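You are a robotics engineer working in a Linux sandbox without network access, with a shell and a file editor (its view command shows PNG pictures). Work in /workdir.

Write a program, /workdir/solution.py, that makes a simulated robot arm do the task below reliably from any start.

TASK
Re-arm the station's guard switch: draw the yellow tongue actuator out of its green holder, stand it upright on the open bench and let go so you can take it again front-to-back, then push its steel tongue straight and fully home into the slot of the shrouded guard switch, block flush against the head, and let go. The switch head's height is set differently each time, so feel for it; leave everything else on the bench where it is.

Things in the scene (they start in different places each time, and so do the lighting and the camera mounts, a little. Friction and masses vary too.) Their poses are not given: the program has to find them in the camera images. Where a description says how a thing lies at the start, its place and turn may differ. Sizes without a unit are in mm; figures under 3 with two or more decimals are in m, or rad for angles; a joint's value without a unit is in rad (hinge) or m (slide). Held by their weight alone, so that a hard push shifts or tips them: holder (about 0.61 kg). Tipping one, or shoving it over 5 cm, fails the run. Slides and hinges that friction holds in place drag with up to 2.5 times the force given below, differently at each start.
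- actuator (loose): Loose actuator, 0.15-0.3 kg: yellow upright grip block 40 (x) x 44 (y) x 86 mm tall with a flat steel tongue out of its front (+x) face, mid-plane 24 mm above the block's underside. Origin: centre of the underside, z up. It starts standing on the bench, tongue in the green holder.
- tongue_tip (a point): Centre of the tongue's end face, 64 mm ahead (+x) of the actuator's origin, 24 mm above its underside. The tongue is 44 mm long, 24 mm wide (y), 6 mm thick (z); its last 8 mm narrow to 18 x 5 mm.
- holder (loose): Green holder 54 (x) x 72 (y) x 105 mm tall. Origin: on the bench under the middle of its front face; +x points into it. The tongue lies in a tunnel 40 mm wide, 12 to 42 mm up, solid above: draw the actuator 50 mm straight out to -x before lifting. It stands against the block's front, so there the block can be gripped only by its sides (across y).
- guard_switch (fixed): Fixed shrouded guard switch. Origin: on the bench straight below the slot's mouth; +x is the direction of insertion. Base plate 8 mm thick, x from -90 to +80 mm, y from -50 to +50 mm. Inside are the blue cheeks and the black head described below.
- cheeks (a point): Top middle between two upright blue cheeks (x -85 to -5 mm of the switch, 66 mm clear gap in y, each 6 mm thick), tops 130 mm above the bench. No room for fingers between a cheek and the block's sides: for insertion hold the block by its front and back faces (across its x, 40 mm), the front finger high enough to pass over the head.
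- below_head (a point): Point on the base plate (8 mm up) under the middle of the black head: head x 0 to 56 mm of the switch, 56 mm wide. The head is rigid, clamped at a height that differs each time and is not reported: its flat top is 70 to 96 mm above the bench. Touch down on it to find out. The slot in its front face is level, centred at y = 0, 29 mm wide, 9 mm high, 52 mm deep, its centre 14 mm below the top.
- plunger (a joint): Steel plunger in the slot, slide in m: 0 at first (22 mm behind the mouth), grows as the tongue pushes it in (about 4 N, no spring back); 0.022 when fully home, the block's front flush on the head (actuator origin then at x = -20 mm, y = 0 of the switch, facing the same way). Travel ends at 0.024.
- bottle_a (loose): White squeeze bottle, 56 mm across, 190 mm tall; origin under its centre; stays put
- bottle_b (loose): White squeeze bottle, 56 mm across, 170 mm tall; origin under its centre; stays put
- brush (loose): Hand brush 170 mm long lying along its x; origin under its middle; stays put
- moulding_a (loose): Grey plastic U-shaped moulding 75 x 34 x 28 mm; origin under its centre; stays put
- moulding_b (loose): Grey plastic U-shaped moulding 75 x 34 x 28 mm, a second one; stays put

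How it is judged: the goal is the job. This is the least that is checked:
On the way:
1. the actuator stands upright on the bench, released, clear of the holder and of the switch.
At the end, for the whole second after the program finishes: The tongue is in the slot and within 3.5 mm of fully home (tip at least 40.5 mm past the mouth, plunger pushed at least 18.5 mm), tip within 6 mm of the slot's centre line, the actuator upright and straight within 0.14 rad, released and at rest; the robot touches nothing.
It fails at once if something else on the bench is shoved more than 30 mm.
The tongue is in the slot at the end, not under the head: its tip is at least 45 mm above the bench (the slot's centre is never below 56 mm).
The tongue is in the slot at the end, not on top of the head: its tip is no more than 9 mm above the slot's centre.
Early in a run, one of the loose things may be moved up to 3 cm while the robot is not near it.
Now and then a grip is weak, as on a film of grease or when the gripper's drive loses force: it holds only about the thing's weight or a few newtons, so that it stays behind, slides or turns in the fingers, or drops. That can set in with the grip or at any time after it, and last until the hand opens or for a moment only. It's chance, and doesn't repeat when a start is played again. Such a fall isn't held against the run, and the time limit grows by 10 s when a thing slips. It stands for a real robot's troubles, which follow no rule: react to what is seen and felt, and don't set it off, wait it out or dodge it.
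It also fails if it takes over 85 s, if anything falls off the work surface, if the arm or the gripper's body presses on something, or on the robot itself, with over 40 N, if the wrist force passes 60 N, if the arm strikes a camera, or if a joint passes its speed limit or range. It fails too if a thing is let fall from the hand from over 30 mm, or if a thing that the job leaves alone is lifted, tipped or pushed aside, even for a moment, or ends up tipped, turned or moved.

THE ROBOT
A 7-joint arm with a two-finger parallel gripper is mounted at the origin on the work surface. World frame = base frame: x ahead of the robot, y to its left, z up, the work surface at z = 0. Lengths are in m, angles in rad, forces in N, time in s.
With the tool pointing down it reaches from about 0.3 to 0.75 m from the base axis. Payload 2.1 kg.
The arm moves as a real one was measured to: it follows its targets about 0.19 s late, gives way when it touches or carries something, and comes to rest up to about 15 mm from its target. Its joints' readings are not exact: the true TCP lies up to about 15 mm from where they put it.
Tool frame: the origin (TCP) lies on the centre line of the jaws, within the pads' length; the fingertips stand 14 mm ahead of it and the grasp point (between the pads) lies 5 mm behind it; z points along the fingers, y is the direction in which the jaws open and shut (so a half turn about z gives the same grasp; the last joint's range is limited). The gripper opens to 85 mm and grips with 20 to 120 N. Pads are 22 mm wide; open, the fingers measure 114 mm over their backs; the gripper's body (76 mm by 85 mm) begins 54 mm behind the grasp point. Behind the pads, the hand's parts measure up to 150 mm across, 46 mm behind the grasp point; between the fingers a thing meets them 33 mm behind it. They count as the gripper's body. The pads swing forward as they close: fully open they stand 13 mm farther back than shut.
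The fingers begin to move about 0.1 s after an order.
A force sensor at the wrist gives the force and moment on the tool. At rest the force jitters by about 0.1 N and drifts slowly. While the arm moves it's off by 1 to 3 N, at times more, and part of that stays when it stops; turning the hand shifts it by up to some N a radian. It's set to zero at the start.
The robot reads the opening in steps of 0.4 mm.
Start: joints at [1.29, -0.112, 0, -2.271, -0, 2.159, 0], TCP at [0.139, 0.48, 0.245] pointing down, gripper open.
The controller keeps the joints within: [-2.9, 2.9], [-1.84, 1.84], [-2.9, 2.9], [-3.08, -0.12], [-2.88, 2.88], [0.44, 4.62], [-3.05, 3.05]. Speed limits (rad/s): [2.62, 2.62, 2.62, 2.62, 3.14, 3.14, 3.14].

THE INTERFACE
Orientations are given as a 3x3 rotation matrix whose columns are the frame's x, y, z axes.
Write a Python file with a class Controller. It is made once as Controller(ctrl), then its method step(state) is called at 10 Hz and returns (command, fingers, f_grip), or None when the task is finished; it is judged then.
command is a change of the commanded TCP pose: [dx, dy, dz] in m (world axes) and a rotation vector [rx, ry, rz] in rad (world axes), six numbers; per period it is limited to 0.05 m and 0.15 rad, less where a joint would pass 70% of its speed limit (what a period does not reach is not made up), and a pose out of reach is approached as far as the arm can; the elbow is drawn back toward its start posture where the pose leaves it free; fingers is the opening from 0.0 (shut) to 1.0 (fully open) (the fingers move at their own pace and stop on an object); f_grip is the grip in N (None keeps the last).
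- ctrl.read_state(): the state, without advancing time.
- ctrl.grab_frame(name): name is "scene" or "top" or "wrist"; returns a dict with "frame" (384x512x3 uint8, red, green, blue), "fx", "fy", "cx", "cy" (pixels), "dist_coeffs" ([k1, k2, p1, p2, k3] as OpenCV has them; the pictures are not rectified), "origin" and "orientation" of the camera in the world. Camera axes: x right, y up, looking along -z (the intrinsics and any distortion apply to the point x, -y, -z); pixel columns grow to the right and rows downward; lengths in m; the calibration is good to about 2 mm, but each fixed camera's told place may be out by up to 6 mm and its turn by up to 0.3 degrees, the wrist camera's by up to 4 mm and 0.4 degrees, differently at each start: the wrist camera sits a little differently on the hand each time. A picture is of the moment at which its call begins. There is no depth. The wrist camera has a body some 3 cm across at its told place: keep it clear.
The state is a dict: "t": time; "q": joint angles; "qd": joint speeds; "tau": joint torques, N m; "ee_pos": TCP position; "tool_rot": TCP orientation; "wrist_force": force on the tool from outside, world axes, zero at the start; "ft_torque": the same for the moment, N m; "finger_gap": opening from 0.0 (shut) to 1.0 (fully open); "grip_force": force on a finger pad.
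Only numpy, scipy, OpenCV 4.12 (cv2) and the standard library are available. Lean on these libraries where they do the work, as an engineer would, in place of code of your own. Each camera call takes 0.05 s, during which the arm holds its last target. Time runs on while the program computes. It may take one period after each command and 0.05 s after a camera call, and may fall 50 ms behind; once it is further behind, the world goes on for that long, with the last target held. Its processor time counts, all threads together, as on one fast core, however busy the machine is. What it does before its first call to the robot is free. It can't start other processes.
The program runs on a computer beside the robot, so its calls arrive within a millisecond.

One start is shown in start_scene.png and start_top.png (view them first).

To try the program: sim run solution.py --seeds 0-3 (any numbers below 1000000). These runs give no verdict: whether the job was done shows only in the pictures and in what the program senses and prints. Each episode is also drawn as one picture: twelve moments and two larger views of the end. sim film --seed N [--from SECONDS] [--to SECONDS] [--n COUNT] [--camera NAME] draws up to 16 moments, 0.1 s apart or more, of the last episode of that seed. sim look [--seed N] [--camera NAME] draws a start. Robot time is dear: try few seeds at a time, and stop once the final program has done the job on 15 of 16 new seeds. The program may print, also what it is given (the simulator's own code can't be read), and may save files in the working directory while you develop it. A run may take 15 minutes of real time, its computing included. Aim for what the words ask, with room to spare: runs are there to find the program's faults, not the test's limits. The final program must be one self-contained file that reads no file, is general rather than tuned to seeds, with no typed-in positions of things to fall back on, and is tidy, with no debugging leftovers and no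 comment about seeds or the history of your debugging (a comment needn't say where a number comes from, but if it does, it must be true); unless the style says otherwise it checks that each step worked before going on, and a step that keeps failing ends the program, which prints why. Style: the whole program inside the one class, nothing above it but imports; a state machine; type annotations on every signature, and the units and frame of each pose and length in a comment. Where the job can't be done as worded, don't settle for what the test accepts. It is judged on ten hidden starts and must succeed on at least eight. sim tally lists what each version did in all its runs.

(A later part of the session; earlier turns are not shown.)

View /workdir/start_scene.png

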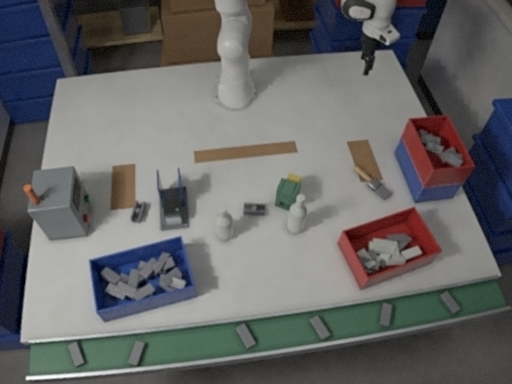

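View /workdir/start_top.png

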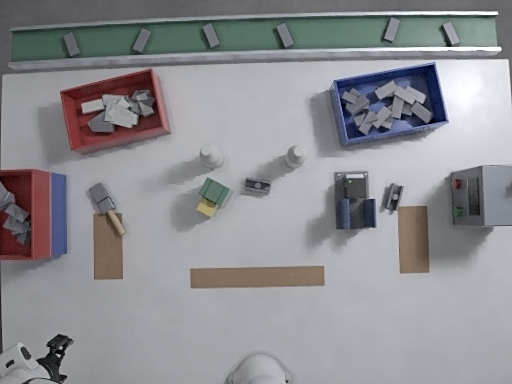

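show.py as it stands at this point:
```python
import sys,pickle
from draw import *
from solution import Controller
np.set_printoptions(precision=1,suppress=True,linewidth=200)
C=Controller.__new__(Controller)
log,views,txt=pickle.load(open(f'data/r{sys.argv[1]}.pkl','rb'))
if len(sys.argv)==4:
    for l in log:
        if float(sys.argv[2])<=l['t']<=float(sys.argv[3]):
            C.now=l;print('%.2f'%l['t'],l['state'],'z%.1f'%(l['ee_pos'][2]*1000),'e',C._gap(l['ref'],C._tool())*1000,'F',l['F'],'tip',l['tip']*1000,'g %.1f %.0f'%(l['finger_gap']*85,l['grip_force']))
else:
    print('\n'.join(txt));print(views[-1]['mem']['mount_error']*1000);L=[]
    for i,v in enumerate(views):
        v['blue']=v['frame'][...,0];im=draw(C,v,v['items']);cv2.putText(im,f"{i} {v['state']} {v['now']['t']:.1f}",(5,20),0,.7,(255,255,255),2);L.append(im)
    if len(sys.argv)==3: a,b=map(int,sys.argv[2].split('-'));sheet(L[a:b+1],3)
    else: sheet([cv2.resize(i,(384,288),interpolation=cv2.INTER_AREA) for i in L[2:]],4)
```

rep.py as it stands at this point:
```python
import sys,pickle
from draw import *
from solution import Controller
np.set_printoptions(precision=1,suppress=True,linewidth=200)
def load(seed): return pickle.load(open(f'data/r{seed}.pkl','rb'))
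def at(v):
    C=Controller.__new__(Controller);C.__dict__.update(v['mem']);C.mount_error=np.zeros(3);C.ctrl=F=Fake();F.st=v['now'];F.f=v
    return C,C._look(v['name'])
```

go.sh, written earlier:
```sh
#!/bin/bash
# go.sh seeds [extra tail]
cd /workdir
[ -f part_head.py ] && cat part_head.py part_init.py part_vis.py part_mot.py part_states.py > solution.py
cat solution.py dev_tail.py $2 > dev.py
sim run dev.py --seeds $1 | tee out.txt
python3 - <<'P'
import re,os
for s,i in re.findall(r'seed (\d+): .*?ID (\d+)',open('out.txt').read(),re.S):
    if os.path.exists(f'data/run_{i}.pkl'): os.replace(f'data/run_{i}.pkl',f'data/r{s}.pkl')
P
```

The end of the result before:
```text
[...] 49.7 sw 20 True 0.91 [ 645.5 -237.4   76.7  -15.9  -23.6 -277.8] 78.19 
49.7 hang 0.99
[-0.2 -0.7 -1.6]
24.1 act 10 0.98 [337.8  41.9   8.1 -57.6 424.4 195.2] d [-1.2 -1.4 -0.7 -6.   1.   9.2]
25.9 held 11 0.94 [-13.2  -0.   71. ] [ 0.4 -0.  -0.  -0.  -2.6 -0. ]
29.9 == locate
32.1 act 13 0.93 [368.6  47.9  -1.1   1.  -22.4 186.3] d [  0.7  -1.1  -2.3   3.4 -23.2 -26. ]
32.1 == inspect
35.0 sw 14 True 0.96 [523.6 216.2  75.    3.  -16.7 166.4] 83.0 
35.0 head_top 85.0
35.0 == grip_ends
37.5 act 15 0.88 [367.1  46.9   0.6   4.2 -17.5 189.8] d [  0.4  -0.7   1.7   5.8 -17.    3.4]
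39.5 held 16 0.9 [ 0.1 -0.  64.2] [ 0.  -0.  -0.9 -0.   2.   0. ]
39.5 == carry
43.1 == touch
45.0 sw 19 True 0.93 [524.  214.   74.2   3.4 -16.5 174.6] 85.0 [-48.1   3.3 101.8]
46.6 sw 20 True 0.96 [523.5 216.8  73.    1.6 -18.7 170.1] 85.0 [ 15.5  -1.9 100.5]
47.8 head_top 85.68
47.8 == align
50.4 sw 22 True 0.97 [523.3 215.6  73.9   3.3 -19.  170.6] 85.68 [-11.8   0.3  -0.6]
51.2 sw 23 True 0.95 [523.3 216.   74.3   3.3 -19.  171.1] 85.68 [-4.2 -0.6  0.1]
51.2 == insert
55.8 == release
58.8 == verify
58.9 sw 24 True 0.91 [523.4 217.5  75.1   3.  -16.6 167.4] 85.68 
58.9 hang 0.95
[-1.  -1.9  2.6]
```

```bash
cd /workdir; python3 show.py 4 8-10 | sed -n 8,12p; cp m.png m2.png; python3 show.py 7 8-13 | sed -n 8,12p; python3 -c "
import cv2,numpy as np
cv2.imwrite('m.png',np.vstack([cv2.imread('m2.png'),cv2.imread('m.png')]))"; python3 show.py 7 15 20 | awk 'NR%2' | cut -c1-100
```

View /workdir/m.png

```text
7.8 == stand
21.6 == locate
23.2 act 9 0.9 [ 444.4 -104.8    0.5   -6.1  -32.  -189.4] d [  9.   45.3  -1.4  -9.2 -31.2  13.2]
23.2 == inspect
26.1 sw 10 True 0.91 [ 644.8 -239.4   76.4  -14.7  -16.6 -288.7] 83.0 
8.6 == stand
19.6 == locate
21.4 act 9 0.99 [339.   43.3   8.8 -49.9 423.  187.4] d [-21.3  -1.6   7.9 -92.2 415.1 -12.1]
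21.4 == raise
24.1 act 10 0.98 [337.8  41.9   8.1 -57.6 424.4 195.2] d [-1.2 -1.4 -0.7 -6.   1.   9.2]
15.00 stand z67.2 e [-2.6 -0.2  3.9 -0.5  5.7  0. ] F [-0.3 -0.6  2.5] tip [0. 0. 0.] g 69.9 0
15.20 stand z67.7 e [-2.4 -0.3 33.4 -1.1  6.2  0.1] F [ 0.1 -0.6  1.9] tip [0. 0. 0.] g 69.9 0
15.40 stand z80.5 e [ 0.6  0.3 63.9  1.3 -5.   0. ] F [-0.3  0.1  1.6] tip [0. 0. 0.] g 69.9 0
15.60 stand z118.1 e [ -1.6   0.5  65.1   5.4 -15.1   0.1] F [-1.2 -0.6  1.4] tip [0. 0. 0.] g 69.9 
15.80 stand z165.8 e [-5.8  0.2 34.2  6.4 -8.   0.9] F [ 1.3 -1.1  2.6] tip [0. 0. 0.] g 69.9 0
16.00 stand z197.1 e [ 3.8  1.8 -7.9  4.6  9.2  0.6] F [-1.8  0.4  4.1] tip [0. 0. 0.] g 69.9 0
16.20 stand z199.0 e [ 22.3   4.8 -33.5   3.8  10.4  -1.3] F [-0.4 -0.5  2.7] tip [0. 0. 0.] g 41.9 
16.40 stand z182.2 e [ 30.6   6.6 -40.5   1.9  11.5  -1.9] F [-0.7 -1.1  3.1] tip [0. 0. 0.] g 11.9 
16.60 stand z156.8 e [ 22.9   4.4 -25.9  -0.4  10.1  -3. ] F [-0.1 -0.8  2.6] tip [0. 0. 0.] g 0.0 0
16.80 stand z135.5 e [  8.9   1.5 -15.6  -1.7  -2.2  -1.1] F [ 0.9 -0.4  2.4] tip [0. 0. 0.] g 0.0 0
17.00 stand z123.9 e [  1.7   0.3 -24.1  -2.3  -7.8   0.5] F [ 0.1 -0.7  3. ] tip [0. 0. 0.] g 0.0 0
17.20 stand z109.6 e [ -1.    0.1 -20.8  -1.5   2.2   1.3] F [ 0.4 -0.6  3.6] tip [0. 0. 0.] g 0.0 0
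17.40 stand z93.1 e [-1.5 -0.7 -4.1 -1.  -1.4  0.9] F [-0.5 -0.6  2.4] tip [0. 0. 0.] g 0.0 0
17.60 stand z89.2 e [ -5.2  -1.8   0.2  -0.2 -10.2   0.7] F [-0.  -0.4  2.5] tip [0. 0. 0.] g 0.0 0
17.80 stand z88.7 e [-13.5  -3.5   1.2  -0.8  -4.4   0.8] F [ 0.2 -0.2  2.6] tip [0. 0. 0.] g 0.0 0
18.00 stand z87.8 e [-17.6  -3.6   2.7  -0.4  -4.1   1.6] F [ 0.6 -0.4  3.2] tip [0. 0. 0.] g 0.0 0
18.20 stand z88.6 e [-19.3  -3.5   2.6   0.1  -3.3   1.2] F [ 1.1 -0.5  2. ] tip [0. 0. 0.] g 0.0 0
18.40 stand z89.8 e [-19.1  -4.1   2.    0.5  -1.9  -0. ] F [ 0.5 -0.1  2.3] tip [0. 0. 0.] g 0.0 0
18.60 stand z91.0 e [-16.6  -3.7   1.4   0.8  -1.4  -0.6] F [ 0.6 -0.4  1.6] tip [0. 0. 0.] g 0.0 0
18.80 stand z92.6 e [-12.8  -2.7   0.1   0.7   0.9  -0.6] F [1.2 0.  3. ] tip [0. 0. 0.] g 0.0 0
19.00 stand z94.7 e [-8.1 -1.6 -1.8  0.2  5.8 -0.8] F [ 0.8 -0.6  3.3] tip [0. 0. 0.] g 0.0 1
19.20 stand z95.9 e [-3.4 -0.5 -3.  -0.3  9.1 -0.7] F [ 0.9 -0.5  3.7] tip [0. 0. 0.] g 0.0 1
19.40 stand z94.9 e [-1.2 -0.1 -2.1 -0.1  6.3 -1.2] F [ 0.5 -0.6  3.5] tip [0. 0. 0.] g 0.0 0
19.60 locate z94.1 e [-0.4 -0.1  2.5  0.1  3.9 -1.2] F [ 0.6 -0.2  3.7] tip [0. 0. 0.] g 0.0 0
19.80 locate z93.7 e [ 0.1  0.1 26.9  0.4  1.6 -0.9] F [ 0.  -0.7  2.3] tip [0. 0. 0.] g 13.1 0
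20.00 locate z102.3 e [  1.9   0.5  53.    2.3 -15.3  -0.4] F [-0.2 -0.4  1.6] tip [0. 0. 0.] g 43.0
```

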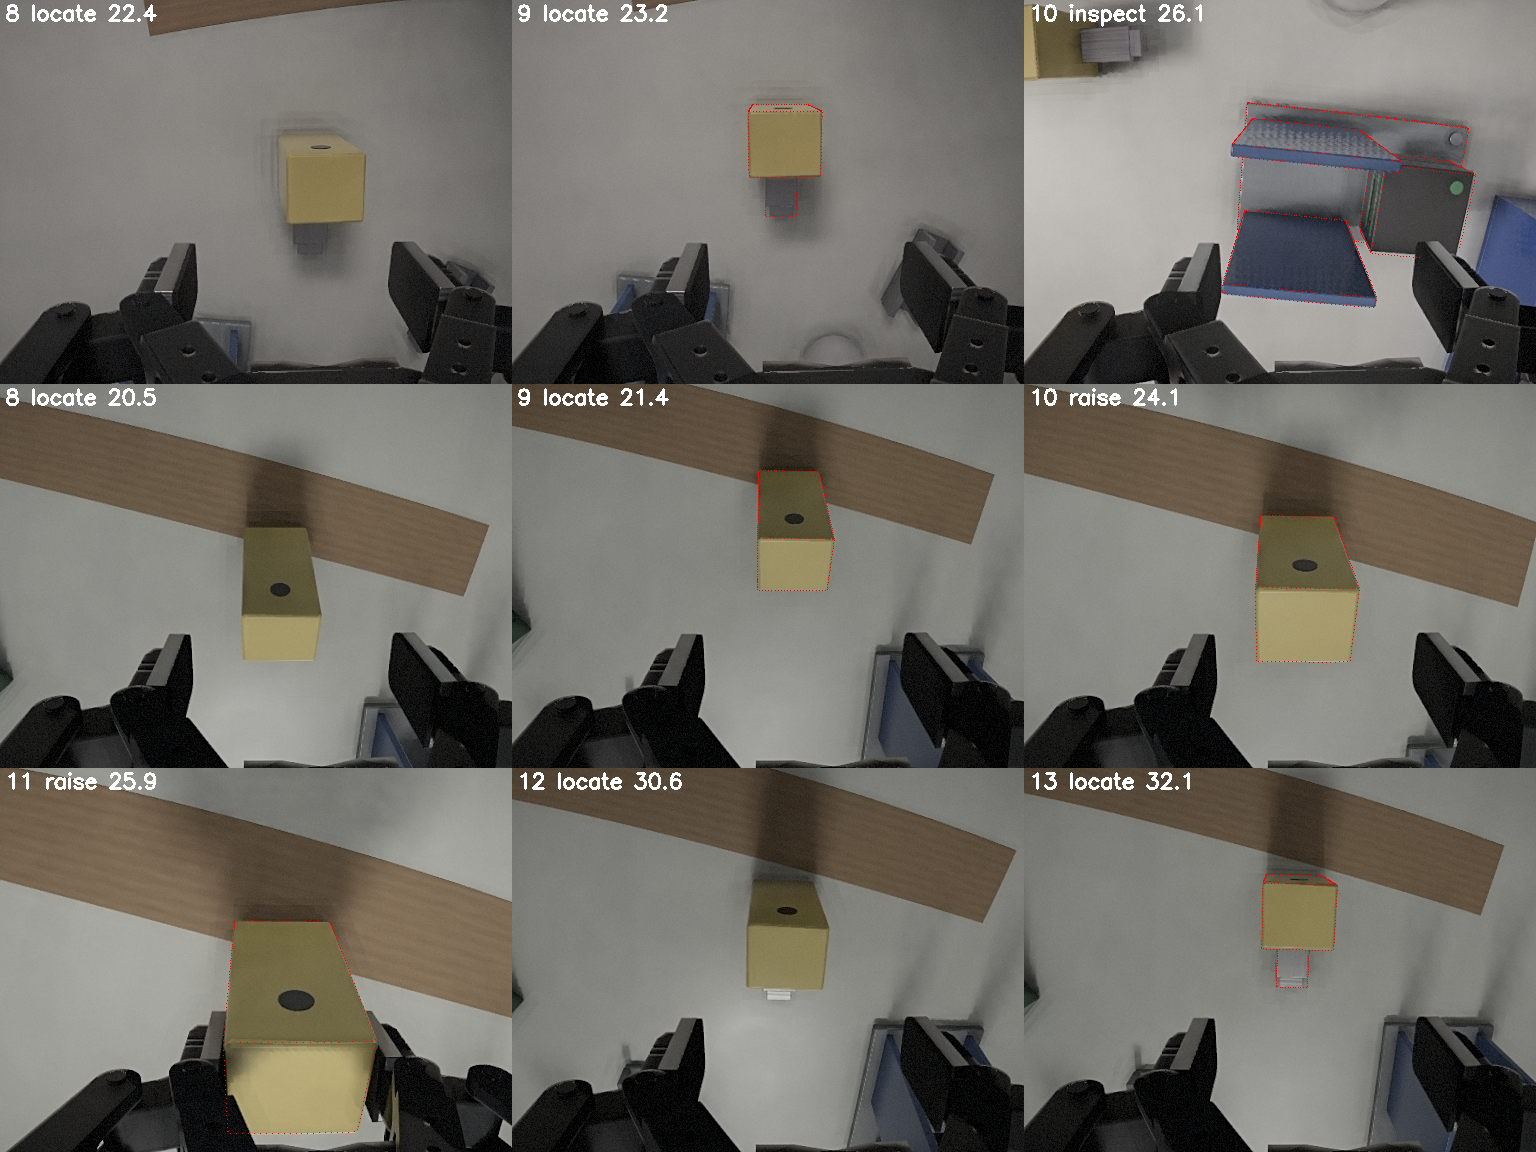

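```bash
cd /workdir; cat > topple.py <<'E'

_Dev=Controller
class Controller(_Dev):
    done_=False
    def _carry_to(s,p):
        if s.state==WHEN and not s.done_:
            s.done_=True
            if WHEN=='stand': yield from super()._carry_to(p)
            yield from s._glide(s._moved(s.ref,(0,0,.012),s.actuator[:3,:3]@AX))
            yield from s._settle()
            yield from s._set_down()
            yield from s._let_go()
            raise InterruptedError('TEST topple')
        yield from super()._carry_to(p)
E
t(){ (cat topple.py; echo "WHEN='$2';AX=$3") > tt.py; ./go.sh $1 tt.py; }; t 8 stand "(0,-.65,0)"; t 9 carry "(.65,0,0)"; for s in 8 9; do python3 show.py $s | sed -n '9,36p'; cp m.png m$s.png; done
```

```text
seed 8: stopped at 95.01 s: out of time (95.01 s, 4.48 s of it while the program computed)
  peaks (forces smoothed over 0.04 s; joint_speed as a share of its limit): {'wrist_N': 21.68, 'joint_speed': 0.69}
  printed:
    ID 46925
    6.5 s: the grip weakened during 'draw'; going to 'recover'.
    14.2 s: the grip weakened during 'draw'; going to 'recover'.
    33.3 s: TEST topple during 'stand'; going to 'recover'.
seed 8 drawn, picture: /workdir/pics/film_31_8.png
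1 run
seed 9: stopped at 85.00 s: out of time (85.0 s, 4.78 s of it while the program computed)
  peaks (forces smoothed over 0.04 s; joint_speed as a share of its limit): {'wrist_N': 8.17, 'joint_speed': 0.55}
  printed:
    ID 31056
    26.8 s: TEST topple during 'carry'; going to 'recover'.
    51.5 s: the actuator is not below the hand during 'raise'; going to 'recover'.
    61.8 s: the actuator is not below the hand during 'raise'; going to 'recover'.
    69.9 s: the actuator is not below the hand during 'raise'; going to 'recover'.
    78.1 s: the actuator is not below the hand during 'raise'; going to 'recover'.
seed 9 drawn, picture: /workdir/pics/film_32_9.png
1 run
6.8 held 5 0.96 [ 5.4 -0.  65.3] [ 0.9 -0.   0.1 -0.  10.5  0. ]
8.6 == locate
10.1 act 7 0.89 [426.3 252.6  -2.6   7.9 -28.1 225.6] d [ 1.7  1.7 -5.7  6.1 -4.5  6.8]
10.1 == grip_sides
12.3 act 8 0.89 [425.2 251.5  -1.2   7.5 -11.5 229.4] d [  1.2  -0.2   1.5   8.7 -10.5   3.9]
14.0 held 9 0.96 [ 4.4 -0.  64.1] [-0.6 -0.  -4.7 -0.   7.   0. ]
14.0 == draw
14.2 == recover
14.6 held 10 0.98 [ 4.5 -0.  63.8] [ 0.1 -0.  -0.3 -0.   1.9  0. ]
16.5 == locate
18.0 act 12 0.94 [422.9 252.   -2.9   9.7 -30.4 227.9] d [  1.4   1.6  -5.2   7.7 -11.4  -0.1]
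18.0 == grip_sides
20.7 act 13 0.93 [422.2 250.5  -0.7   2.7 -14.1 224.8] d [  1.8  -0.4   2.2   4.3 -13.6  -3. ]
22.4 held 14 0.95 [ 4.6 -0.  64.3] [-0.4 -0.  -4.4 -0.   5.9  0. ]
22.4 == draw
22.4 == stand
33.3 == recover
34.8 == locate
37.4 act 19 0.93 [  420.2  -261.4    21.2  -121.1 -1597.4   -87.2] d [ -22.9   -2.8    6.3 -130.5 -942.2  -20.5]
37.4 == raise
40.5 act 20 0.86 [  420.   -261.8    21.7  -111.5 -1589.9   -96. ] d [-0.2 -0.4  0.5 12.1  6.8  0.5]
42.2 held 21 0.95 [62.8 -0.   4.2] [ 0.6 -0.  -3.3 -0.   9.6  0. ]
49.7 == locate
51.4 act 25 0.97 [  393.6  -203.6    21.    741.8 -1439.3   754. ] d [ -2.6  -0.2  -2.3 -31.2  10.5   4.6]
51.4 == raise
55.0 act 26 0.83 [  394.4  -199.5    19.5   769.1 -1420.4   754.1] d [ 0.8  4.1 -1.5  8.8 19.5 19.7]
57.3 held 27 0.69 [38.9 -0.  47.8] [-0.6 -0.  -3.7 -0.   3.   0. ]
65.0 == locate
16.1 == inspect
18.3 sw 8 True 0.92 [646.7 143.1  76.6  -4.  -19.1 240. ] 83.0 
18.3 head_top 92.0
18.3 == grip_ends
20.8 act 9 0.88 [450.7  45.1  -0.8   4.6 -13.8 304.3] d [  0.8   0.1  -3.4   6.8 -12.    0.4]
22.8 held 10 0.85 [-0.9 -0.  60.3] [-1.4 -0.  -5.  -0.  -4.2  0. ]
22.8 == carry
26.8 == recover
28.3 == locate
30.9 act 12 0.94 [ 451.8   62.6   20.1 1509.6  209.1  241.3] d [ 14.5 -18.4   3.7 823.8 242.6 -16.3]
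30.9 == raise
34.2 act 13 0.82 [ 451.7   63.5   20.  1513.7  201.9  248.2] d [-0.   0.9 -0.2  5.4 -8.3 -0.1]
36.1 held 14 0.74 [-65.3   0.    9.2] [-1.1  0.  -2.   0.  -3.  -0. ]
43.5 == locate
45.1 act 18 0.92 [ 333.1  223.3   17.6 1464.7  345.8  357.1] d [  0.5  -0.9  -2.5 -31.8  -5.9  23.3]
45.1 == raise
51.5 act 19 0.0 [ 333.1  223.3   17.6 1464.7  345.8  357.1] d [0. 0. 0. 0. 0. 0.]
51.5 == recover
53.2 == locate
56.7 act 23 0.92 [ 331.   225.7   22.2 1626.1  304.3  432.1] d [ -2.1   2.4   4.6 175.1 -33.7  14.7]
56.7 == raise
61.8 act 24 0.0 [ 331.   225.7   22.2 1626.1  304.3  432.1] d [0. 0. 0. 0. 0. 0.]
61.8 == recover
63.5 == locate
66.3 act 28 0.98 [ 331.1  221.7   19.  1556.9  347.   356.1] d [  0.1  -3.9  -3.2 -86.6  56.4 -16.8]
66.3 == raise
69.9 act 29 0.0 [ 331.1  221.7   19.  1556.9  347.   356.1] d [0. 0. 0. 0. 0. 0.]
69.9 == recover
```

```bash
cd /workdir; python3 show.py 9 17-22 >/dev/null; cp m.png m2.png; python3 show.py 8 26-31 | sed -n '36,70p'; python3 -c "
import cv2,numpy as np
cv2.imwrite('m.png',np.vstack([cv2.imread('m2.png'),cv2.imread('m.png')]))"; python3 - <<'E'
from rep import *
np.set_printoptions(precision=2)
for s,a,b in((9,45,53),(8,52,66)):
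    for l in load(s)[0][::8]:
        if a<l['t']<b: print(round(l['t'],1),l['q'],l['ee_pos'],l['tool_rot'][:,2],l['F'])
E
python3 show.py 8 6 8.6 | cut -c1-130
```

View /workdir/m.png

```text
65.0 == locate
67.7 act 31 0.91 [ 355.5 -256.8   -1.3   -2.5  -13.6  900.2] d [ -0.9   4.1  -8.1  10.7 -15.  -54.2]
67.7 == inspect
72.2 sw 32 True 0.93 [ 620.5 -308.7   76.8  -15.6  -16.9 -148.1] 83.0 
72.2 head_top 81.0
72.2 == grip_ends
74.9 act 33 0.92 [ 358.9 -258.2   -2.3  -11.3  -19.8  902.6] d [  4.5  -1.1  -0.9  -1.5 -22.    2.4]
76.8 held 34 0.83 [-1.8 -0.  62.4] [-2.9 -0.  -3.1 -0.   0.3 -0. ]
76.8 == carry
80.2 == touch
81.7 sw 37 True 0.94 [ 619.8 -312.4   79.1  -15.4  -15.1 -154. ] 81.0 [-48.5   1.6  98.9]
83.3 sw 38 True 0.96 [ 621.  -309.2   76.4  -15.8  -16.4 -150.8] 81.0 [ 15.   -5.7 101.3]
85.2 head_top 79.04
85.2 == align
87.9 sw 40 True 0.9 [ 620.  -310.    77.1  -13.8  -22.5 -149.5] 79.04 [-11.    1.3  -0.6]
89.1 sw 41 True 0.97 [ 620.9 -309.9   75.8  -13.5  -15.6 -147.1] 79.04 [-5.  -0.9 -0.3]
89.1 == insert
93.7 == release
[-2.3 -2.   2.4]
46.2 [ 0.41 -0.39  0.03 -2.65  0.02  2.27  1.53] [0.36 0.17 0.21] [ 0.01  0.01 -1.  ] [-0.25  0.55  1.87]
47.0 [ 0.5  -0.49 -0.1  -2.81  0.01  2.51  1.03] [0.36 0.17 0.2 ] [ 0.15  0.13 -0.98] [-0.11  0.03  0.33]
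47.8 [ 0.82 -0.63 -0.62 -2.96  0.03  2.74 -0.03] [0.36 0.16 0.2 ] [ 0.2   0.41 -0.89] [0.67 0.14 2.1 ]
48.6 [ 1.19 -0.75 -1.18 -2.82  0.03  2.53 -1.12] [0.36 0.17 0.19] [-0.03  0.64 -0.77] [1.46 0.25 1.97]
49.4 [ 1.44 -0.72 -1.41 -2.61  0.03  2.27 -1.74] [0.36 0.17 0.18] [-0.26  0.63 -0.73] [0.69 0.98 1.78]
50.2 [ 1.62 -0.63 -1.63 -2.56  0.07  2.28 -2.  ] [0.37 0.15 0.13] [-0.3   0.61 -0.73] [1.97 0.3  1.61]
51.0 [ 1.82 -0.66 -1.9  -2.51  0.05  2.35 -2.1 ] [0.38 0.13 0.08] [-0.3   0.62 -0.73] [1.32 0.01 1.84]
51.9 [ 1.83 -0.67 -1.91 -2.51  0.03  2.37 -2.09] [0.38 0.13 0.07] [-0.3   0.61 -0.73] [0.99 0.52 1.55]
52.7 [ 1.82 -0.67 -1.91 -2.51  0.03  2.36 -2.09] [0.38 0.13 0.07] [-0.3   0.61 -0.74] [0.79 0.56 1.73]
52.5 [-0.58 -0.23 -0.   -2.51  0.15  2.27 -1.63] [ 0.38 -0.22  0.21] [ 0.06  0.09 -0.99] [0.84 1.22 2.03]
53.2 [-0.66  0.02 -0.31 -2.4   0.77  1.97 -2.42] [ 0.35 -0.26  0.18] [ 0.39  0.56 -0.73] [-0.58 -1.03  0.62]
54.0 [-0.82  0.3  -0.22 -2.32  0.86  2.02 -2.64] [ 0.33 -0.29  0.08] [ 0.4   0.58 -0.71] [-0.28 -0.13  0.18]
54.9 [-0.92  0.32 -0.12 -2.32  0.86  2.04 -2.64] [ 0.33 -0.29  0.07] [ 0.41  0.58 -0.71] [-0.28  0.06  0.83]
55.8 [-0.99  0.34  0.   -2.35  0.88  2.13 -2.64] [ 0.35 -0.27  0.05] [ 0.4   0.58 -0.71] [ 0.79 -0.22  0.53]
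56.6 [-1.02  0.39  0.09 -2.36  0.92  2.19 -2.66] [ 0.36 -0.25  0.03] [ 0.41  0.58 -0.71] [ 0.   -0.13  0.29]
57.4 [-1.06  0.39  0.12 -2.36  0.92  2.21 -2.66] [ 0.36 -0.25  0.03] [ 0.41  0.58 -0.71] [ 0.66 -0.55 -1.1 ]
58.2 [-1.08  0.3   0.14 -2.38  0.87  2.16 -2.59] [ 0.36 -0.26  0.06] [ 0.41  0.57 -0.71] [ 0.37  0.25 -1.79]
59.1 [-1.1   0.23  0.15 -2.39  0.85  2.11 -2.55] [ 0.36 -0.26  0.09] [ 0.41  0.58 -0.71] [ 0.31 -0.51 -2.16]
59.9 [-1.    0.13  0.19 -2.47  0.68  2.35 -2.31] [ 0.36 -0.26  0.09] [ 0.26  0.4  -0.88] [-0.4  -0.8  -0.75]
60.7 [-0.76  0.04  0.3  -2.54 -0.6   2.39 -0.93] [ 0.35 -0.24  0.1 ] [-0.24 -0.29 -0.92] [ 0.55  0.65 -0.9 ]
61.5 [-0.51  0.24  0.22 -2.38 -0.91  2.07 -0.55] [ 0.36 -0.26  0.09] [-0.4  -0.56 -0.72] [ 0.76  0.4  -0.5 ]
62.3 [-0.41  0.24  0.13 -2.38 -0.91  2.07 -0.55] [ 0.36 -0.26  0.09] [-0.41 -0.58 -0.7 ] [ 0.53  0.77 -0.74]
63.1 [-0.34  0.26  0.05 -2.38 -0.91  2.1  -0.54] [ 0.36 -0.26  0.08] [-0.41 -0.58 -0.71] [0.01 0.4  0.43]
63.9 [-0.27  0.29 -0.01 -2.38 -0.9   2.12 -0.53] [ 0.36 -0.26  0.07] [-0.41 -0.58 -0.7 ] [-0.12  0.47  2.54]
64.7 [-0.23  0.28 -0.05 -2.37 -0.88  2.13 -0.55] [ 0.36 -0.25  0.07] [-0.41 -0.57 -0.71] [-0.18  0.18  1.5 ]
65.5 [-0.15  0.16 -0.04 -2.34 -0.77  1.97 -0.64] [ 0.38 -0.22  0.14] [-0.41 -0.58 -0.71] [ 0.3  -0.    0.98]
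6.04 draw z68.3 e [-24.8  -8.1   0.6  -3.5   3.8   1.2] F [ 0.5 -0.   1.4] tip [-136.7  573.    28.3] g 43.0 92
6.14 draw z68.2 e [-25.3  -8.4   1.   -3.2   2.8   0.9] F [ 0.9 -0.   1.3] tip [-143.4  571.1   28.2] g 43.0 92
6.24 draw z68.1 e [-24.6  -8.    1.4  -2.8   1.5   1. ] F [0.5 0.5 1.7] tip [-150.6  568.4   28. ] g 43.0 92
6.34 draw z67.9 e [-22.7  -7.    1.8  -2.1   0.2   1. ] F [1.7 1.3 1. ] tip [-158.2  565.3   27.7] g 43.0 92
6.44 draw z67.8 e [-19.6  -5.7   2.2  -1.7  -0.9   1. ] F [ 0.5 -0.1  0.7] tip [-165.7  562.2   27.5] g 43.0 92
6.54 recover z67.6 e [-12.2  -3.4   2.3  -1.2  -2.7   1.3] F [ 0.4 -0.1 -1.5] tip [-172.9  559.1   27.2] g 43.4 38
6.64 recover z67.4 e [-5.5 -1.1  2.6 -0.5 -4.8  1.4] F [ 0.1  0.5 -0.1] tip [-179.4  556.1   26.8] g 43.8 14
6.74 recover z67.4 e [-0.6  0.8  2.6  0.4 -7.4  1.4] F [ 0.3  0.3 -1. ] tip [-184.2  553.6   26.6] g 43.8 14
6.84 recover z67.6 e [ 1.8  2.1  0.8  1.2 -8.8  1.3] F [0. 0. 0.] tip [-185.9  552.3   27.3] g 43.8 14
7.04 recover z68.2 e [ 2.1  2.1 -1.5  1.  -5.4  1. ] F [0.4 0.1 0.6] tip [-186.   552.3   28.2] g 43.8 14
7.14 recover z69.1 e [ 1.4  1.5 -3.9 -0.  -2.   0.8] F [0.1 0.1 0.2] tip [-185.2  553.    29.3] g 43.0 92
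7.24 recover z68.5 e [ 1.7  1.2 -4.9  1.  -2.5  0.3] F [0.7 0.1 0.2] tip [-185.6  553.3   28.6] g 43.0 92
7.34 recover z68.4 e [ 1.5  1.  -6.5  1.  -2.2  0.1] F [-0.  -0.5  2.9] tip [-185.5  553.5   28.6] g 43.0 92
7.44 recover z68.4 e [ 1.4  0.9  0.   0.8 -2.1  0. ] F [-0.6 -0.7  3.9] tip [0. 0. 0.] g 43.0 92
7.54 recover z68.4 e [ 1.2  0.7  0.   0.1 -1.8  0.2] F [-0.1 -0.4  3.5] tip [0. 0. 0.] g 43.0 92
7.64 recover z68.5 e [ 1.1  0.6 -0.  -0.2 -1.7  0.2] F [0.2 0.2 1.6] tip [0. 0. 0.] g 56.1 0
7.74 recover z68.8 e [ 0.7  0.2 -0.4 -0.6 -0.9 -0. ] F [0.3 0.1 2.1] tip [0. 0. 0.] g 69.5 0
7.84 recover z68.7 e [ 0.3  0.  -0.2 -0.6 -0.3 -0. ] F [-0.   0.4  1.8] tip [0. 0. 0.] g 69.9 0
7.94 recover z68.1 e [ 0.1 -0.1  0.4 -0.2 -0.3 -0.1] F [ 0.1 -0.   1.5] tip [0. 0. 0.] g 69.9 0
8.04 recover z67.6 e [ 0.  -0.1  5.2  0.2 -0.7 -0. ] F [0.3 0.1 1.6] tip [0. 0. 0.] g 69.9 0
8.14 recover z67.6 e [-0.  -0.1 16.4  0.2 -0.7 -0.1] F [0.1 0.2 1.6] tip [0. 0. 0.] g 69.9 0
8.24 recover z68.0 e [-0.3 -0.3 30.5 -0.4 -0.1 -0.1] F [0.2 0.  1.5] tip [0. 0. 0.] g 69.9 0
8.34 recover z70.9 e [-1.1 -0.8 42.  -1.8  1.9 -0.3] F [0.6 0.1 0.7] tip [0. 0. 0.] g 69.9 0
8.44 recover z78.8 e [-1.5 -0.9 45.2 -1.   0.7 -0.5] F [0.1 0.5 0.4] tip [0. 0. 0.] g 69.9 0
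8.54 recover z91.8 e [-2.1 -1.  36.7 -0.6 -0.1 -0.6] F [0.1 1.1 1.2] tip [0. 0. 0.] g 69.9 0
```

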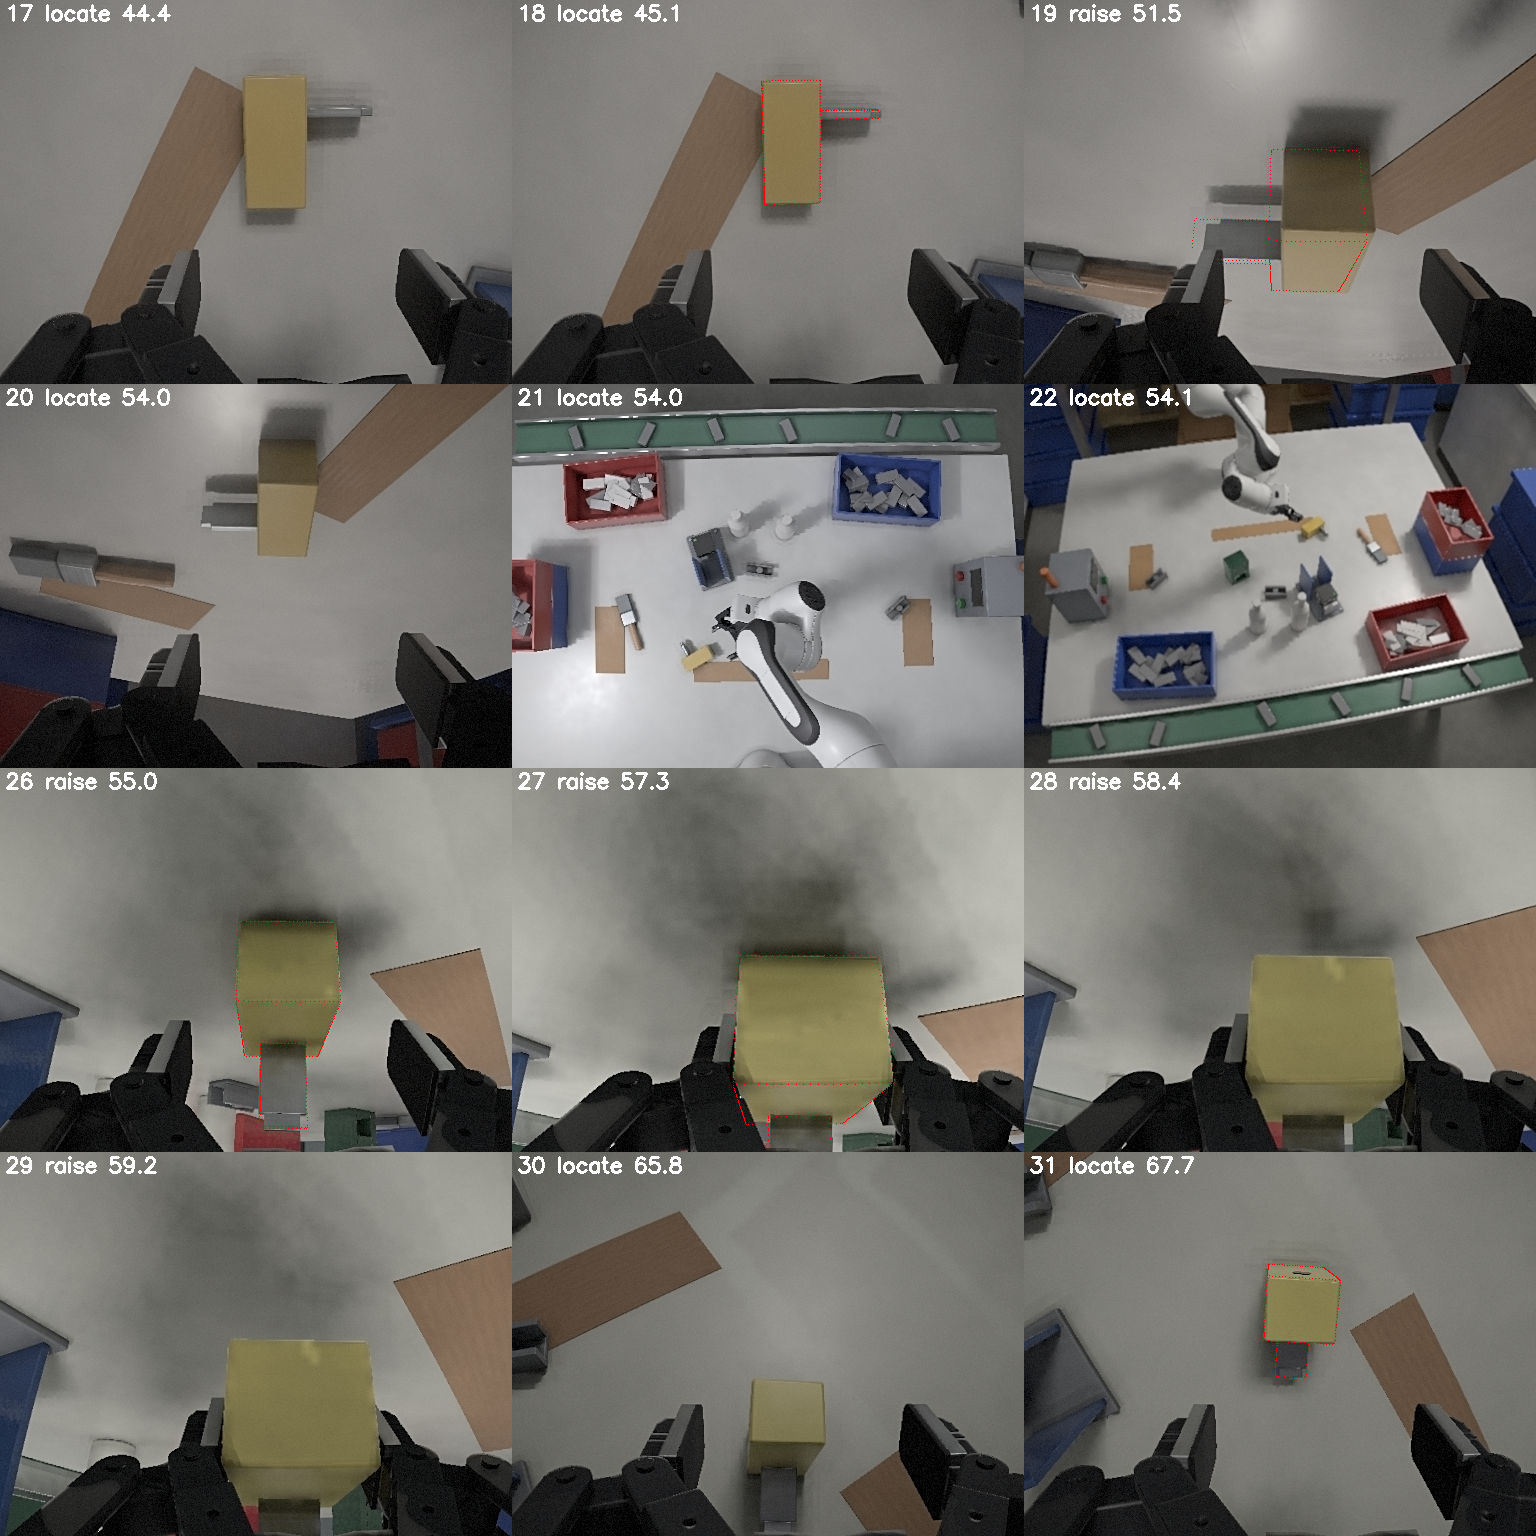

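```bash
cd /workdir; for s in $(seq 20 43); do sim look --seed $s --camera top; done | awk '{print $2}' > looks.txt; python3 - <<'E'
from rep import *
def st(f):
    f=cv2.GaussianBlur(f.astype(np.float32),(0,0),.8);f/=np.median(f[::8,::8].reshape(-1,3),0);r,g,b=cv2.split(f);l=f.mean(2)+.15
    return (g-b)/np.maximum(r-b,.02),(r-b)/l
fr=[pickle.load(open(f'data/s{i}.pkl','rb'))['top']['frame'] for i in range(14)]+[cv2.imread(p.strip())[...,::-1] for p in open('looks.txt')]
for i,f in enumerate(fr):
    h,s=st(f);m=cv2.erode(((s>.2)&(h>.25)).astype(np.uint8),None);n,lab,S,c=cv2.connectedComponentsWithStats(m)
    o=sorted([(round(float(np.median(h[lab==k])),2),round(float(np.median(s[lab==k])),2),int(S[k,4])) for k in range(1,n) if S[k,4]>50],reverse=True);print(i,*o[:3])
for sd in range(10):
    H=[];W=[]
    for v in load(sd)[1]:
        if v['name']=='wrist' and v['items'] and len(v['items'][0][1])<3:
            C,w=at(v);h,s=st(v['frame']);m=np.zeros(h.shape,np.uint8);cv2.fillConvexPoly(m,cv2.convexHull(C._project(w,C._apply(v['items'][0][0],C._corners(C.BLOCK))).astype(np.int32)),1)
            H.append((np.median(h[m>0]),np.median(s[m>0])))
    H=np.array(H);print('wrist',sd,'hue %.2f %.2f sat %.2f %.2f'%(H[:,0].min(),H[:,0].max(),H[:,1].min(),H[:,1].max()))
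E
```

```text
0 (0.91, 0.32, 159) (0.47, 0.31, 1650) (0.46, 0.3, 2138)
1 (0.93, 0.32, 154) (0.46, 0.33, 1602) (0.46, 0.32, 2137)
2 (0.78, 0.36, 197) (0.54, 0.23, 57) (0.5, 0.31, 2077)
3 (0.72, 0.37, 203) (0.48, 0.28, 1528) (0.48, 0.27, 1947)
4 (0.79, 0.35, 170) (0.49, 0.27, 1970) (0.49, 0.27, 1531)
5 (0.79, 0.35, 236) (0.55, 0.3, 1546) (0.55, 0.29, 2073)
6 (0.85, 0.31, 127) (0.56, 0.24, 1214) (0.55, 0.28, 1609)
7 (0.79, 0.35, 181) (0.49, 0.29, 1651) (0.49, 0.28, 2100)
8 (0.93, 0.32, 168) (0.48, 0.28, 2020) (0.47, 0.27, 1388)
9 (0.77, 0.35, 139) (0.52, 0.27, 1394) (0.52, 0.26, 1907)
10 (0.96, 0.31, 131) (0.47, 0.29, 1089) (0.47, 0.24, 1732)
11 (1.01, 0.32, 159) (0.52, 0.29, 2016) (0.51, 0.29, 1178)
12 (0.91, 0.32, 158) (0.46, 0.28, 2063) (0.46, 0.26, 1493)
13 (0.82, 0.32, 158) (0.49, 0.27, 1366) (0.49, 0.26, 1894)
14 (0.89, 0.28, 117) (0.58, 0.26, 1789) (0.58, 0.25, 1240)
15 (0.71, 0.31, 140) (0.44, 0.28, 1181) (0.44, 0.24, 1884)
16 (0.74, 0.37, 183) (0.44, 0.3, 1660) (0.44, 0.29, 2162)
17 (0.82, 0.34, 162) (0.5, 0.3, 2015) (0.5, 0.29, 1326)
18 (0.87, 0.34, 158) (0.47, 0.3, 1422) (0.47, 0.28, 2012)
19 (0.72, 0.32, 152) (0.52, 0.27, 1910) (0.52, 0.27, 1183)
20 (0.98, 0.31, 159) (0.46, 0.26, 1867) (0.46, 0.26, 1444)
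21 (0.86, 0.35, 200) (0.43, 0.33, 2106) (0.43, 0.33, 1454)
22 (0.67, 0.36, 158) (0.51, 0.29, 2054) (0.51, 0.29, 1564)
23 (0.87, 0.34, 168) (0.52, 0.29, 2077) (0.52, 0.29, 1626)
24 (0.91, 0.29, 204) (0.54, 0.27, 1515) (0.54, 0.25, 1950)
25 (0.78, 0.37, 176) (0.6, 0.24, 55) (0.48, 0.31, 2085)
26 (0.84, 0.37, 168) (0.52, 0.31, 1432) (0.52, 0.3, 2138)
27 (0.88, 0.32, 197) (0.46, 0.3, 1601) (0.46, 0.29, 2107)
28 (0.78, 0.31, 160) (0.51, 0.25, 1238) (0.51, 0.24, 1715)
29 (0.82, 0.31, 146) (0.5, 0.26, 1523) (0.49, 0.23, 1786)
30 (0.85, 0.32, 170) (0.49, 0.28, 2054) (0.49, 0.28, 1507)
31 (0.94, 0.33, 184) (0.5, 0.3, 1255) (0.5, 0.29, 2112)
32 (0.85, 0.32, 130) (0.5, 0.27, 1957) (0.5, 0.27, 981)
33 (0.77, 0.3, 194) (0.56, 0.3, 2041) (0.56, 0.29, 1288)
34 (0.96, 0.29, 151) (0.49, 0.27, 1271) (0.49, 0.26, 1933)
35 (0.78, 0.32, 182) (0.48, 0.24, 54) (0.45, 0.32, 2263)
36 (0.74, 0.31, 142) (0.44, 0.24, 1867) (0.44, 0.24, 1202)
37 (0.88, 0.34, 176) (0.53, 0.31, 2167) (0.53, 0.31, 1566)
wrist 0 hue 0.85 1.87 sat 0.11 0.38
wrist 1 hue 0.88 1.22 sat 0.22 0.35
wrist 2 hue 0.73 0.91 sat 0.32 0.42
wrist 3 hue 0.69 0.97 sat 0.19 0.40
wrist 4 hue 0.74 0.77 sat 0.32 0.38
wrist 5 hue 0.74 1.17 sat 0.15 0.39
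wrist 6 hue 0.80 0.93 sat 0.22 0.38
wrist 7 hue 0.77 1.30 sat 0.11 0.38
wrist 8 hue 0.83 0.95 sat 0.27 0.38
wrist 9 hue 0.68 0.76 sat 0.25 0.41
```

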